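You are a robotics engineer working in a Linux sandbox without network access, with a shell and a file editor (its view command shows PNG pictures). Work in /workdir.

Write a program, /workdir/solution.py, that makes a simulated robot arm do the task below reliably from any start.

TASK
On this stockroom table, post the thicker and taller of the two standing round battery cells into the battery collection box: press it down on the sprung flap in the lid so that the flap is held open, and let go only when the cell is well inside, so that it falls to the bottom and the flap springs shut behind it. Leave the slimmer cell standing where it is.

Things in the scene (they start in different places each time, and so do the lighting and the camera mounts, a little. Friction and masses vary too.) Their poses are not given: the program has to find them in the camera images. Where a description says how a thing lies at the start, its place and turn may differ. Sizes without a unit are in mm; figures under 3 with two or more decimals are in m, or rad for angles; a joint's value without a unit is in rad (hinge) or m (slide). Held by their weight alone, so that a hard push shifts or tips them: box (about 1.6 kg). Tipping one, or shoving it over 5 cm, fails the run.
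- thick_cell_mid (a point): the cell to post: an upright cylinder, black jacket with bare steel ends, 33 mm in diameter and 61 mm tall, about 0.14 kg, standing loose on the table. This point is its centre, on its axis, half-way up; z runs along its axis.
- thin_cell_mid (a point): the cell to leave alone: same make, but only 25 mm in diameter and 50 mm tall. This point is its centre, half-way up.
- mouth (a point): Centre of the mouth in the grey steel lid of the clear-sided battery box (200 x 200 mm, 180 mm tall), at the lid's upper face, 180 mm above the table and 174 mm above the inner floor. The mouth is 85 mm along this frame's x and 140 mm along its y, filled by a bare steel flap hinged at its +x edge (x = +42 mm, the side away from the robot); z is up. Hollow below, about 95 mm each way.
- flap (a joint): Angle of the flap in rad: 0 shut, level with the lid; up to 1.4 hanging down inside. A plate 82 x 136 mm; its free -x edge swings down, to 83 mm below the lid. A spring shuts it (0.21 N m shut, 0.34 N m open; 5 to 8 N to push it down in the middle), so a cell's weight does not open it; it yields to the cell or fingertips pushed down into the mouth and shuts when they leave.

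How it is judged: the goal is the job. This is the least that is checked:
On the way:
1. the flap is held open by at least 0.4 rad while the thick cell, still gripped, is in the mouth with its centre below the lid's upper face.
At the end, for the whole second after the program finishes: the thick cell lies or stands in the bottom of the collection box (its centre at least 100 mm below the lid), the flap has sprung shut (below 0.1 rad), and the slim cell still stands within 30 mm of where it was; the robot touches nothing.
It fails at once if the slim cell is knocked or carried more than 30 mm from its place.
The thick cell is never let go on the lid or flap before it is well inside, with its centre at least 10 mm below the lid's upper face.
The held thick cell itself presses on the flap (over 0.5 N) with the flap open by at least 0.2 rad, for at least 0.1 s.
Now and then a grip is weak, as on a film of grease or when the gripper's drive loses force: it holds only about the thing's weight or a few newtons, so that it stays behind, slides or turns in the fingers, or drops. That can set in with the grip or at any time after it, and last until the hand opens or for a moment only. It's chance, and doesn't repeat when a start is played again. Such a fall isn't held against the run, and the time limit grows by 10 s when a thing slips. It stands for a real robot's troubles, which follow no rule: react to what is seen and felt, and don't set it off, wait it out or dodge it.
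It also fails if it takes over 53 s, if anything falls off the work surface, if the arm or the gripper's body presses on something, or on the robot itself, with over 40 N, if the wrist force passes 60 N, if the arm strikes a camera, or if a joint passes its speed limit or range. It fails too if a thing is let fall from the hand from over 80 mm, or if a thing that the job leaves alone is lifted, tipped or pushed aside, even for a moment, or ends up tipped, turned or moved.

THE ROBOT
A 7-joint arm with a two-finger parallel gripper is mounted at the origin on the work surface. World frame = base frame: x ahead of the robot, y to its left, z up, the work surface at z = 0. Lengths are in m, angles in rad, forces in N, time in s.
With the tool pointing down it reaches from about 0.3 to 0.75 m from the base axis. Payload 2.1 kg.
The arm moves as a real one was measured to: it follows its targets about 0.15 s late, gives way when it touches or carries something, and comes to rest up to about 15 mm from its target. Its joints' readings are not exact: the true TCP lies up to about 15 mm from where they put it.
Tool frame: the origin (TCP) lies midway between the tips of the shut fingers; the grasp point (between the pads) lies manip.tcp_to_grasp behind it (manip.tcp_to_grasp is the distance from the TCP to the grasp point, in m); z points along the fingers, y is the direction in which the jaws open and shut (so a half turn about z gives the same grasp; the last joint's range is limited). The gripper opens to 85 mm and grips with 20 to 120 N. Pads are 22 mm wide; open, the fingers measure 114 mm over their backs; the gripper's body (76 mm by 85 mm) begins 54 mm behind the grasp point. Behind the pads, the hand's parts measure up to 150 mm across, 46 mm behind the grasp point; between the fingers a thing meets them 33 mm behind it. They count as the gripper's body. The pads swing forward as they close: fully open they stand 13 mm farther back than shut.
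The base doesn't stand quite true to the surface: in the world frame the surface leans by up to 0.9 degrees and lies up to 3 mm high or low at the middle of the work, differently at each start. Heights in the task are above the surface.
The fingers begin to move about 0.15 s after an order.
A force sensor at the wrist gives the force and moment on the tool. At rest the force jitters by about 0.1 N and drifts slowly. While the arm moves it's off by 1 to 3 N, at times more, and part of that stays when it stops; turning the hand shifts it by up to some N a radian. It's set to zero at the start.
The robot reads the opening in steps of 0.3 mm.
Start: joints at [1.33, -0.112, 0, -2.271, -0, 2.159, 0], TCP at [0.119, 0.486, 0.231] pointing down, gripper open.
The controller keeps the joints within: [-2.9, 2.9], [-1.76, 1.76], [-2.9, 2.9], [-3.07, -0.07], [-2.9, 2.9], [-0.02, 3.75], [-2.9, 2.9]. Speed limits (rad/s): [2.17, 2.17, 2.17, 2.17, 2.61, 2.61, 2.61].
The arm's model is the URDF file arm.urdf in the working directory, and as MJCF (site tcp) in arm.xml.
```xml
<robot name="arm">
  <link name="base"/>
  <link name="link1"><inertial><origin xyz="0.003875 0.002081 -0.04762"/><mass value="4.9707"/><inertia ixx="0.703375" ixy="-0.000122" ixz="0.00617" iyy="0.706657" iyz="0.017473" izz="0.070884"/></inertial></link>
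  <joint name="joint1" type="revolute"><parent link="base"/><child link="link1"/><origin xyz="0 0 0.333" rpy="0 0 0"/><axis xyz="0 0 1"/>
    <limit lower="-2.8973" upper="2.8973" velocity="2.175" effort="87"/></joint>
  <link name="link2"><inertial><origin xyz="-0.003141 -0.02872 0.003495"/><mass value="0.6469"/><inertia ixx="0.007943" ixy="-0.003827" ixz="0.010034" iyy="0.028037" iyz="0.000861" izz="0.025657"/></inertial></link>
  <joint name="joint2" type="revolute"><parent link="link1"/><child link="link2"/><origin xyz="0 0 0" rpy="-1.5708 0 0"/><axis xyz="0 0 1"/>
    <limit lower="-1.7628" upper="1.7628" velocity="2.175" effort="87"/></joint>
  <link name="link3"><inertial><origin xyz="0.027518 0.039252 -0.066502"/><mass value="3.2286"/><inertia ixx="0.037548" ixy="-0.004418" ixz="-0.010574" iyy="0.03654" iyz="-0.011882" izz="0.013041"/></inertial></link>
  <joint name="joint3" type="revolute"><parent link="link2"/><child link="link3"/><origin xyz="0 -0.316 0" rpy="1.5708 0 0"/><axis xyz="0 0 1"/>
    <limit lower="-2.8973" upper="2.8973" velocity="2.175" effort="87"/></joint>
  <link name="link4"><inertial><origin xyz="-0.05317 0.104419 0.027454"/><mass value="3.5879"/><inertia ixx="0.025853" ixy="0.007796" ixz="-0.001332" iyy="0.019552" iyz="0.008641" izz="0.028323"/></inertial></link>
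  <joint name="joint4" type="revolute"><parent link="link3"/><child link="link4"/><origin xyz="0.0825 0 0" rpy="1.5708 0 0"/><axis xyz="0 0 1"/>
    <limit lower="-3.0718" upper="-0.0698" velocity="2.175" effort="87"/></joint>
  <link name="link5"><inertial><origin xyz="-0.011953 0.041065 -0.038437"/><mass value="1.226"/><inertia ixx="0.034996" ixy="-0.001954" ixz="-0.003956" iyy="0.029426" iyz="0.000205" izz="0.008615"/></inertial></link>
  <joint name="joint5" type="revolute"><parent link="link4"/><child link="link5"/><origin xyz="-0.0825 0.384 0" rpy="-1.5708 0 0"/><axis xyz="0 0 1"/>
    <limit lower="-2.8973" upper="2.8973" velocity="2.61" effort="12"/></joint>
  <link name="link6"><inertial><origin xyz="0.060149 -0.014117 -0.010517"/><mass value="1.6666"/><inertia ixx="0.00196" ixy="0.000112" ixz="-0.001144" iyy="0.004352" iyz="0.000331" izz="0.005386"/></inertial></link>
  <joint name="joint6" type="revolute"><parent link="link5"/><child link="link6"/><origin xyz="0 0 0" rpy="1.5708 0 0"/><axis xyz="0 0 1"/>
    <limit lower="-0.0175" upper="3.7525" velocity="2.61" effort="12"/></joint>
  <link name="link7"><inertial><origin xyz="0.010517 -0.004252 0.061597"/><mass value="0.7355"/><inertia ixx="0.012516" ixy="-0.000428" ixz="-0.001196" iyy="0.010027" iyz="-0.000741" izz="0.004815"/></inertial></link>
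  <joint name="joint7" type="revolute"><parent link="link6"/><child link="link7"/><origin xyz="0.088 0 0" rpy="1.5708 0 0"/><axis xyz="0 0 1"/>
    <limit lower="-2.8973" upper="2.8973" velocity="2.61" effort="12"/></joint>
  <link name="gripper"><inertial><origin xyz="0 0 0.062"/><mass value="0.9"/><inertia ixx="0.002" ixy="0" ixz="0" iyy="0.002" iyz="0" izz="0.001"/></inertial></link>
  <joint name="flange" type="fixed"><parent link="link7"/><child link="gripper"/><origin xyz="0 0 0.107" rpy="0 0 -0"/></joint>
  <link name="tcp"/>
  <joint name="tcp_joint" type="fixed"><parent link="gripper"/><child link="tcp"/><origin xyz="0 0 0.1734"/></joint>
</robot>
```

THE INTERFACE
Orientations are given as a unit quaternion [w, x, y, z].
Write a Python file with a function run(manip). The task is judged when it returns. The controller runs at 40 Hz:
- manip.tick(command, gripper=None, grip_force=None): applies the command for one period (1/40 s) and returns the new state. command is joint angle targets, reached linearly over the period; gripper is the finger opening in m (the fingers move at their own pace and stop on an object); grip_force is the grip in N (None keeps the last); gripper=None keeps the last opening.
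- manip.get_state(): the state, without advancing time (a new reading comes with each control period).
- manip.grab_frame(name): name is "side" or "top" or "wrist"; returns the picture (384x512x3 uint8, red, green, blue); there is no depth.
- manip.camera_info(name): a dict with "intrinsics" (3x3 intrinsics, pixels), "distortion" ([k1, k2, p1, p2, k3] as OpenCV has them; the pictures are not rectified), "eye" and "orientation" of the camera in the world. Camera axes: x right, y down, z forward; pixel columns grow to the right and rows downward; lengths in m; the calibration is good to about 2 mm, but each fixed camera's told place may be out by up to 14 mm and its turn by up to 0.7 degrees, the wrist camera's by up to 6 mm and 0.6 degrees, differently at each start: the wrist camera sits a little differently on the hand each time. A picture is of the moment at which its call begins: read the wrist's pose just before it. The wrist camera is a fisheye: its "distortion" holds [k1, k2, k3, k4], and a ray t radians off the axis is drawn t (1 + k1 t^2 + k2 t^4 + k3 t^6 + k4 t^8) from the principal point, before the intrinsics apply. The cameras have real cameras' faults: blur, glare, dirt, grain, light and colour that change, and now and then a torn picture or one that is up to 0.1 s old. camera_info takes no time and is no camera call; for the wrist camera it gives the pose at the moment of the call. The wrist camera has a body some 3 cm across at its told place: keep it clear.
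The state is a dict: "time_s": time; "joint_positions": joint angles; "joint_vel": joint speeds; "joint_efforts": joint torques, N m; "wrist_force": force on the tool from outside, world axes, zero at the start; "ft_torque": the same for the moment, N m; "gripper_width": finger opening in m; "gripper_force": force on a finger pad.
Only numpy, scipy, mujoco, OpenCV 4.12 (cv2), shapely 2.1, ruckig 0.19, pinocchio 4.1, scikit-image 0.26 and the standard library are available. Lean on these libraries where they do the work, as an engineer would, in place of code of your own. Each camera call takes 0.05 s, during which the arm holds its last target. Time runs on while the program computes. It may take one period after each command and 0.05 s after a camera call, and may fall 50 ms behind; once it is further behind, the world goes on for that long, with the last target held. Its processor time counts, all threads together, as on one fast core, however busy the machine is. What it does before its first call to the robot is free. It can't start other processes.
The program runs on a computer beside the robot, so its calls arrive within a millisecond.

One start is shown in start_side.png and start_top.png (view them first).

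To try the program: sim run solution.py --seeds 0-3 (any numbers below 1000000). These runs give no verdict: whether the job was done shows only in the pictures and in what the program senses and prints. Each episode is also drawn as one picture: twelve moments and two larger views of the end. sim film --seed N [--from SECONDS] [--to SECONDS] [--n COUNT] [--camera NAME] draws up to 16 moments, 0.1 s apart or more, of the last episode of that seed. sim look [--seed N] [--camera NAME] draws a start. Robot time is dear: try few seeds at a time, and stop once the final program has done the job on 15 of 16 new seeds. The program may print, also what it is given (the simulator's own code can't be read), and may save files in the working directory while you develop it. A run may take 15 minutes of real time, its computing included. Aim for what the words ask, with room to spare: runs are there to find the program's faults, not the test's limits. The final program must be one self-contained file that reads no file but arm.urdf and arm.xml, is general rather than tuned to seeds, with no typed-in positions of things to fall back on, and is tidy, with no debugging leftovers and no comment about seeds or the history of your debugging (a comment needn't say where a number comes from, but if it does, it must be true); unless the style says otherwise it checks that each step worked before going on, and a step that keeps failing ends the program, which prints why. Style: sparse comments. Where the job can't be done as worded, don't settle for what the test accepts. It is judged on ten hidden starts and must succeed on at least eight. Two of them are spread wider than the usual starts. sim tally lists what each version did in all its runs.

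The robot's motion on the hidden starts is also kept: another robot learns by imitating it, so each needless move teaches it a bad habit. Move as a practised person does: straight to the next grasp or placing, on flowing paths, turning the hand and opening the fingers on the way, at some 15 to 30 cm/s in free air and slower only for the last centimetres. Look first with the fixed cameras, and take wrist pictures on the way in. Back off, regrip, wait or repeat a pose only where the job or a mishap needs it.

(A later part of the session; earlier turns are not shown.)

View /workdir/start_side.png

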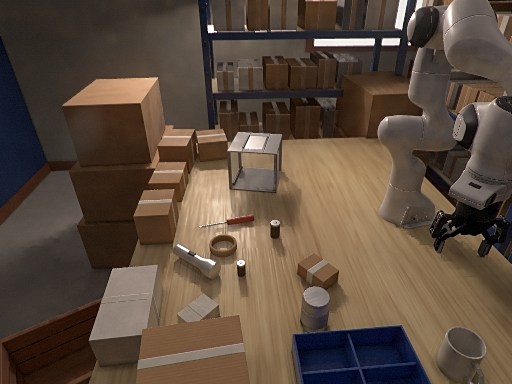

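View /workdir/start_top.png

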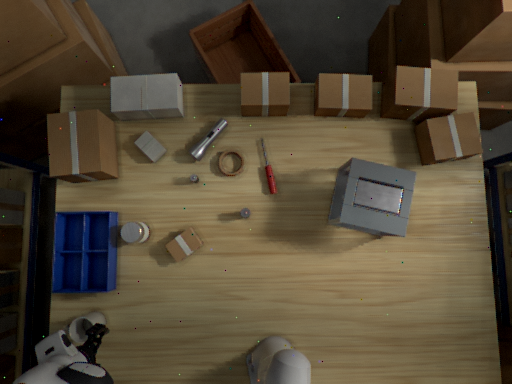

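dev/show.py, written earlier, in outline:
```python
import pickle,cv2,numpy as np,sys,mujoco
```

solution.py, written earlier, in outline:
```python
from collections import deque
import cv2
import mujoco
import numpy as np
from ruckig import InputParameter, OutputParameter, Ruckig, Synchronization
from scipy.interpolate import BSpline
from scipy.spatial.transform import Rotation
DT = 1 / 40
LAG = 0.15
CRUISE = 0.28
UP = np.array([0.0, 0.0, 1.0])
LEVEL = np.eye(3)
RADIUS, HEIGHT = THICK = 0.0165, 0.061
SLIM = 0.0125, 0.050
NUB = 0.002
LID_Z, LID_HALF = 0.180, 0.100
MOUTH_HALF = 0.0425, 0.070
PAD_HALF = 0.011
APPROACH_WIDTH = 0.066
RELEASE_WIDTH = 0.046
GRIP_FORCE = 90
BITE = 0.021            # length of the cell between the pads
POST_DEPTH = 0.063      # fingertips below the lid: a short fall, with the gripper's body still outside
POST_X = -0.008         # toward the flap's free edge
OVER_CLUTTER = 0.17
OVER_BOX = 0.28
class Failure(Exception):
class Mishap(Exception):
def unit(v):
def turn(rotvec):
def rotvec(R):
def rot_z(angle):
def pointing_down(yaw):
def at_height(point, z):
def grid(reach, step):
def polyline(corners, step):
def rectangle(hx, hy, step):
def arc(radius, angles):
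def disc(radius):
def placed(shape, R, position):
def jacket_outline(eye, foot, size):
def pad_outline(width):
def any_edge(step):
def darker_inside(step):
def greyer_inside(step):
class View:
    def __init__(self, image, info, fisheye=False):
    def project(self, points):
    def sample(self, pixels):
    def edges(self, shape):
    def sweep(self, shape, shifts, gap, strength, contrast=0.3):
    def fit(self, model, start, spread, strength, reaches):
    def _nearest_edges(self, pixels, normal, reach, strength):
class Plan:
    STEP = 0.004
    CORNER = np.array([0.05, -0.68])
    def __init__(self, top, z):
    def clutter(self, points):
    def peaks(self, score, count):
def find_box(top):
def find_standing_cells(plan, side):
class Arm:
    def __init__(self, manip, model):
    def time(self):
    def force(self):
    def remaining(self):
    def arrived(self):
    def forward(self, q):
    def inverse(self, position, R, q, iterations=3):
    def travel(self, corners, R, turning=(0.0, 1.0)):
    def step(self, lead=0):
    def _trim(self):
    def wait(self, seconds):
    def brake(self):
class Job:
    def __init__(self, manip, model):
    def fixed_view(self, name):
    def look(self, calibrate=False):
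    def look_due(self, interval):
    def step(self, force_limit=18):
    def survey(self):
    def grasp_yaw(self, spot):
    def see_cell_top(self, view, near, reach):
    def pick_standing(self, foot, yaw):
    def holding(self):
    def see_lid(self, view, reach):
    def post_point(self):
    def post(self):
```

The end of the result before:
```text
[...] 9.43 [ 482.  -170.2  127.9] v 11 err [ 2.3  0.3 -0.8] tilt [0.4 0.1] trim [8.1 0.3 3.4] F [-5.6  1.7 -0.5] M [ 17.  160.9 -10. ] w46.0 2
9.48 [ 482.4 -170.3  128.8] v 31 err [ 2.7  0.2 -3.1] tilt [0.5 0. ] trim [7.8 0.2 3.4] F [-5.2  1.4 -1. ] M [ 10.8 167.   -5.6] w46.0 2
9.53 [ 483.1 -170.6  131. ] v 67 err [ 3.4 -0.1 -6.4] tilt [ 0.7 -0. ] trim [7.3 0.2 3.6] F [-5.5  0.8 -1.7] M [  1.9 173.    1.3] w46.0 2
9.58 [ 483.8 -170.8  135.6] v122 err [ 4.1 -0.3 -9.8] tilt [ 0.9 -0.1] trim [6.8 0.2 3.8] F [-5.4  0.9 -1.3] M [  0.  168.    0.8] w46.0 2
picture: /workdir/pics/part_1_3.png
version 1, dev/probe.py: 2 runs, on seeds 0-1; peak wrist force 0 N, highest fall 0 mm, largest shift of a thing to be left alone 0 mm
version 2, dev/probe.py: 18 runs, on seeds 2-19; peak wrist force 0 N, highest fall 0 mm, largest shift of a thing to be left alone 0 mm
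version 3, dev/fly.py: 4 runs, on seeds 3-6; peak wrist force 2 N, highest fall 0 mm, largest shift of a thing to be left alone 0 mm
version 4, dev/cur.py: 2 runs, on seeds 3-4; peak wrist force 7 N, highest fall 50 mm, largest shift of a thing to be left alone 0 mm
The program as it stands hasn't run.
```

```bash
cd /workdir; cat > dev/id2.py <<'E'
import pickle,numpy as np,sys
from scipy.ndimage import gaussian_filter1d as g
np.set_printoptions(precision=1,suppress=True,linewidth=170)
X=[];Y=[]
for f in ('f3','f4','f5','f6','r3','r4'):
    d=pickle.load(open(f'data/{f}.pkl','rb')); L=d['log']
    t=np.array([l[0]['time_s'] for l in L]); q=np.array([l[0]['joint_positions'] for l in L]); c=np.array([l[2 if f[0]=='f' else 1] for l in L])
    T=np.arange(t[0],t[-1] if f[0]=='f' else 7,.0125)
    tt=np.c_[t-.025,t].ravel()+np.tile([1e-6,0],len(t)); cc=np.stack([np.vstack([c[:1],c[:-1]]),c],1).reshape(-1,7)
    I=lambda t,x:g(np.array([np.interp(T,t,a) for a in x.T]).T,4,axis=0)
    q=I(t,q);c=I(tt,cc);v=np.gradient(q,T,axis=0);a=np.gradient(v,T,axis=0)
    X.append(np.stack([v,np.tanh(v/.01),a],1));Y.append(c-q)
X=np.vstack(X);Y=np.vstack(Y);J=[0,1,3,5,6]
for j in J:
    m=np.abs(X[:,0,j])>.03
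    A=np.c_[X[m,0,j],X[m,2,j],X[m,1][:,J],np.ones(m.sum())];x=np.linalg.lstsq(A,Y[m,j],rcond=None)[0]
    print(j,x*1000,(A@x-Y[m,j]).std()*1000)
sys.path.insert(0,'.')
from solution import *
class M:
    def get_state(s): return dict(time_s=0,joint_positions=np.array([0,.2,0,-2.2,0,2.4,0]))
a=Arm(M(),mujoco.MjModel.from_xml_path('arm.xml'))
np.set_printoptions(precision=2)
for pitch in (-.785,.785):
  for r in (.35,.45,.55,.65,.72):
    out=[]
    for yaw in (0,.8,1.57,2.3):
        q=a.q
        for u in np.linspace(0,1,12):
            P=a.aim+u*(np.array([r,0,.02])-a.aim);R=pointing_down(u*yaw)@turn([0,u*pitch,0]);q=a.inverse(P,R,q,4)
        p,R2=a.forward(q);out.append('%s %.0f'%(q,1000*np.linalg.norm(p-P)+100*np.linalg.norm(rotvec(R@R2.T))))
    print(pitch,r,*out,sep=' | ')
E
python3 dev/id2.py
```

```text
0 [135.8  10.1 738.2   0.9  -0.9  -1.4   0.2 724.1] 4.86900110417673
1 [152.9  20.5  -2.3  14.6   9.4  -2.9  -0.   -7.8] 7.865486440022792
3 [193.9  14.1  -7.7  12.    6.7  -4.3  -1.9  -5.7] 8.168690537897154
5 [137.6  12.   -0.7  -2.3  -9.4  26.7  -1.4  -8.8] 6.209055121515388
6 [169.6  10.4 -25.5  -1.9   0.    0.8  26.8  -5.8] 8.546348730394165
-0.785 | 0.35 | [-0.    0.49 -0.   -2.12 -0.    1.83  0.  ] 0 | [ 0.26  0.42  0.   -2.27 -0.4   1.95 -0.24] 0 | [ 0.41  0.25  0.   -2.59 -0.93  2.2  -0.34] 0 | [ 0.35  0.08  0.   -2.88 -1.77  2.41 -0.25] 0
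-0.785 | 0.45 | [ 0.    0.72  0.   -1.7  -0.    1.64 -0.  ] 0 | [ 0.22  0.62  0.   -1.91 -0.41  1.81 -0.33] 0 | [ 0.34  0.41 -0.   -2.31 -0.93  2.15 -0.48] 0 | [ 0.24  0.23 -0.   -2.62 -1.76  2.45 -0.4 ] 0
-0.785 | 0.55 | [ 0.    1.07  0.   -1.06 -0.    1.34 -0.  ] 0 | [ 0.2   0.88  0.   -1.43 -0.41  1.61 -0.43] 0 | [ 0.29  0.59 -0.   -1.99 -0.89  2.08 -0.63] 0 | [ 0.18  0.4  -0.   -2.34 -1.68  2.49 -0.58] 0
-0.785 | 0.65 | [ 0.    0.47  0.   -2.13 -0.    1.83 -0.  ] 299 | [ 0.19  1.32  0.   -0.61 -0.43  1.28 -0.59] 16 | [ 0.26  0.82 -0.   -1.58 -0.84  1.98 -0.79] 0 | [ 0.15  0.58 -0.   -2.04 -1.54  2.51 -0.79] 0
-0.785 | 0.72 | [ 0.    1.7   0.   -1.34 -0.    2.81  0.  ] 606 | [ 0.18  1.35 -0.   -0.6  -0.42  1.24 -0.49] 111 | [ 0.24  1.04 -0.   -1.19 -0.8   1.87 -0.94] 0 | [ 0.13  0.72 -0.   -1.79 -1.41  2.51 -0.96] 0
0.785 | 0.35 | [-0.    0.51 -0.   -3.01 -0.    3.69 -0.  ] 175 | [-0.34  0.07 -0.   -2.89  1.83  2.42 -2.84] 6 | [-0.41  0.25  0.   -2.6   0.94  2.2  -2.8 ] 0 | [-0.27  0.41  0.   -2.29  0.43  1.96 -2.84] 5
0.785 | 0.45 | [-0.    0.45 -0.   -3.01 -0.    3.69 -0.  ] 208 | [-0.23  0.23 -0.   -2.63  1.82  2.47 -2.75] 0 | [-0.34  0.41  0.   -2.31  0.93  2.15 -2.66] 0 | [-0.23  0.61  0.   -1.92  0.43  1.82 -2.8 ] 0
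0.785 | 0.55 | [-0.    0.55 -0.   -2.7   0.    3.69 -0.  ] 135 | [-0.17  0.39 -0.   -2.36  1.73  2.51 -2.57] 0 | [-0.29  0.59  0.   -1.99  0.89  2.08 -2.51] 0 | [-0.21  0.86  0.   -1.46  0.43  1.64 -2.69] 0
0.785 | 0.65 | [-0.    0.67 -0.   -2.35  0.    3.69 -0.  ] 46 | [-0.13  0.57 -0.   -2.05  1.59  2.54 -2.36] 0 | [-0.26  0.82  0.   -1.58  0.84  1.98 -2.35] 0 | [-0.2   1.33  0.   -0.6   0.45  1.29 -2.52] 10
0.785 | 0.72 | [ 0.    0.76 -0.   -2.11  0.    3.66 -0.  ] 0 | [-0.12  0.71 -0.   -1.81  1.46  2.54 -2.18] 0 | [-0.24  1.03  0.   -1.19  0.8   1.87 -2.2 ] 0 | [-0.17  0.86 -0.   -1.39  0.37  1.59 -2.66] 168
```

```bash
cd /workdir; cat > dev/t6.py <<'E'
import sys,pickle,time; sys.path.insert(0,'.'); sys.path.insert(0,'dev')
from solution import *
from show import fk
np.set_printoptions(precision=1,suppress=True,linewidth=170)
def shape():
    a=np.linspace(-.95,.95,12)
    far,near=arc(RADIUS-.0003,a),arc(RADIUS-.0003,a+np.pi)
    return np.hstack([far,near,placed(arc(RADIUS,np.linspace(-1.3,1.3,14)+np.pi),LEVEL,(HEIGHT-NUB)*UP)])
S=shape()
def model(x,R,P):
    T=turn([0,x[2],0]); return placed(placed(S,T,np.array([x[0],0,-.01])+T@[0,0,.01+NUB-x[1]]),R,P)
ims=[]
for s in sys.argv[1:]:
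    d=pickle.load(open(f'data/r{s}.pkl','rb')); cal=np.median(d['mount'],0)
    for p in d['pics']:
        if p['name']!='wrist' or p['state']['gripper_width']>.036: continue
        v=View(p['img'],p['info'],True);P,R=fk(p['state']['joint_positions']);v.eye-=R@cal;t=time.time()
        C=np.array([[x,e,a] for x in(-.004,-.002,0,.002,.004) for e in np.arange(.005,.05,.002) for a in np.arange(-.6,.61,.06)])
        shp=np.stack([model(c,R,P) for c in C],1); px=v.project(shp[0]); n=unit(v.project(shp[0]+1e-4*shp[1])-px)[...,::-1]*[-1,1]
        sc=np.tanh(any_edge(v.sample(px+1.5*n)-v.sample(px-1.5*n))/.25).mean(1)
        b=C[sc.argmax()]; near=(abs(C[:,1]-.021)<.006)&(abs(C[:,2])<.15)
        x,q=v.fit(lambda x:model(x,R,P),[0,.021,0],[.003,.005,.1],any_edge,(8,4,2))
        print(s,'%.2f z%.3f'%(p['state']['time_s'],P[2]),b*1000,'near %.2f far %.2f'%(sc[near].max(),sc[~near].max()),x*1000,round(q,2))
        im=cv2.resize((255*(p['img'][180:340,180:300,::-1]/255.)**.6).astype(np.uint8),None,fx=2,fy=2,interpolation=cv2.INTER_CUBIC)
        for u in v.project(model(x,R,P)[0]): cv2.circle(im,tuple(np.rint((u-[180,180]+.5)*2-.5).astype(int)),1,(0,255,0),-1)
        ims.append(im)
while len(ims)%8: ims.append(ims[0]*0)
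cv2.imwrite('pics/m_z.png',np.vstack([np.hstack(ims[i:i+8]) for i in range(0,len(ims),8)]))
E
python3 dev/t6.py 3 4
```

View /workdir/pics/m_z.png

```text
3 3.79 z0.042 [-2. 21. 60.] near 0.87 far 0.82 [-2.8 22.4 53. ] 0.95
3 4.12 z0.045 [-2. 21. 60.] near 0.87 far 0.82 [-2.6 22.  50.9] 0.95
3 4.47 z0.134 [-4. 25. 60.] near 0.93 far 0.81 [-3.  23.  52.2] 1.0
3 4.82 z0.221 [-4. 25. 60.] near 0.93 far 0.81 [-3.2 23.7 50.7] 0.97
3 5.17 z0.273 [-4. 25. 60.] near 0.93 far 0.81 [-3.3 23.9 49.7] 0.97
3 5.49 z0.296 [-4. 25. 60.] near 0.93 far 0.81 [-3.5 24.4 49.9] 1.0
3 5.84 z0.299 [-2. 21. 60.] near 0.86 far 0.81 [-3.1 23.8 55.7] 0.95
3 6.19 z0.302 [-2. 21. 60.] near 0.80 far 0.80 [-2.  22.  57.8] 0.91
3 6.54 z0.294 [-2. 21. 60.] near 0.76 far 0.75 [-2.1 22.3 56. ] 0.87
3 6.77 z0.288 [-4. 25. 60.] near 0.73 far 0.72 [-2.5 22.7 48.8] 0.89
3 6.99 z0.274 [   0.   45. -480.] near 0.69 far 0.69 [-2.1 22.  50.8] 0.85
3 7.22 z0.249 [ -4.  27. 240.] near 0.64 far 0.70 [-1.8 21.4 49.5] 0.77
3 7.57 z0.223 [ -2.  25. 360.] near 0.59 far 0.65 [-2.8 23.  42.3] 0.68
3 7.92 z0.207 [  -2.   47. -300.] near 0.61 far 0.71 [-2.5 22.4 42.6] 0.67
3 8.27 z0.165 [ -4.  25. 180.] near 0.65 far 0.74 [ -1.   20.2 106.1] 0.66
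3 8.59 z0.130 [  0.  21. 420.] near 0.53 far 0.73 [-2.  21.5 80.6] 0.52
3 9.04 z0.122 [  0.  21. 420.] near 0.51 far 0.78 [-2.  21.2 64.8] 0.59
4 3.91 z0.044 [-2. 27. 60.] near 0.78 far 0.71 [-0.8 25.1 43.3] 0.94
4 4.23 z0.048 [-2. 27. 60.] near 0.77 far 0.71 [-0.8 25.  43.7] 0.97
4 4.58 z0.124 [-2. 27. 60.] near 0.85 far 0.76 [-0.9 25.4 41.9] 0.97
4 4.93 z0.202 [-2. 27. 60.] near 0.85 far 0.78 [-1.3 26.2 43.4] 1.0
4 5.28 z0.265 [-2. 27. 60.] near 0.84 far 0.82 [-1.3 26.3 42.6] 1.0
4 5.61 z0.296 [-2. 29. 60.] near 0.82 far 0.85 [-0.3 24.9 30.6] 0.89
4 5.96 z0.300 [-2. 29. 60.] near 0.81 far 0.83 [-0.6 25.3 32.3] 0.97
4 6.31 z0.297 [ 0. 25. -0.] near 0.77 far 0.72 [-4.4 30.9 82.4] 0.71
4 6.53 z0.286 [   4.   39. -300.] near 0.71 far 0.72 [-4.4 31.4 92.5] 0.84
4 6.76 z0.265 [ -4.  31. 120.] near 0.71 far 0.76 [-4.3 30.8 82. ] 0.84
4 6.98 z0.245 [  2.  25. 420.] near 0.67 far 0.71 [-4.1 30.6 84.5] 0.81
4 7.33 z0.228 [  2.  27. 420.] near 0.63 far 0.68 [-4.5 31.2 84.3] 0.76
4 7.68 z0.208 [  4.  39. 360.] near 0.61 far 0.70 [-4.7 32.5 98.4] 0.76
4 8.03 z0.161 [ -2.  27. 120.] near 0.75 far 0.74 [ -3.2  30.  120.4] 0.61
4 8.38 z0.132 [  2.  23. 300.] near 0.61 far 0.82 [  0.1  25.5 224.6] 0.63
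4 8.73 z0.127 [  2.  25. 360.] near 0.61 far 0.84 [ -0.6  26.2 192.7] 0.59
```

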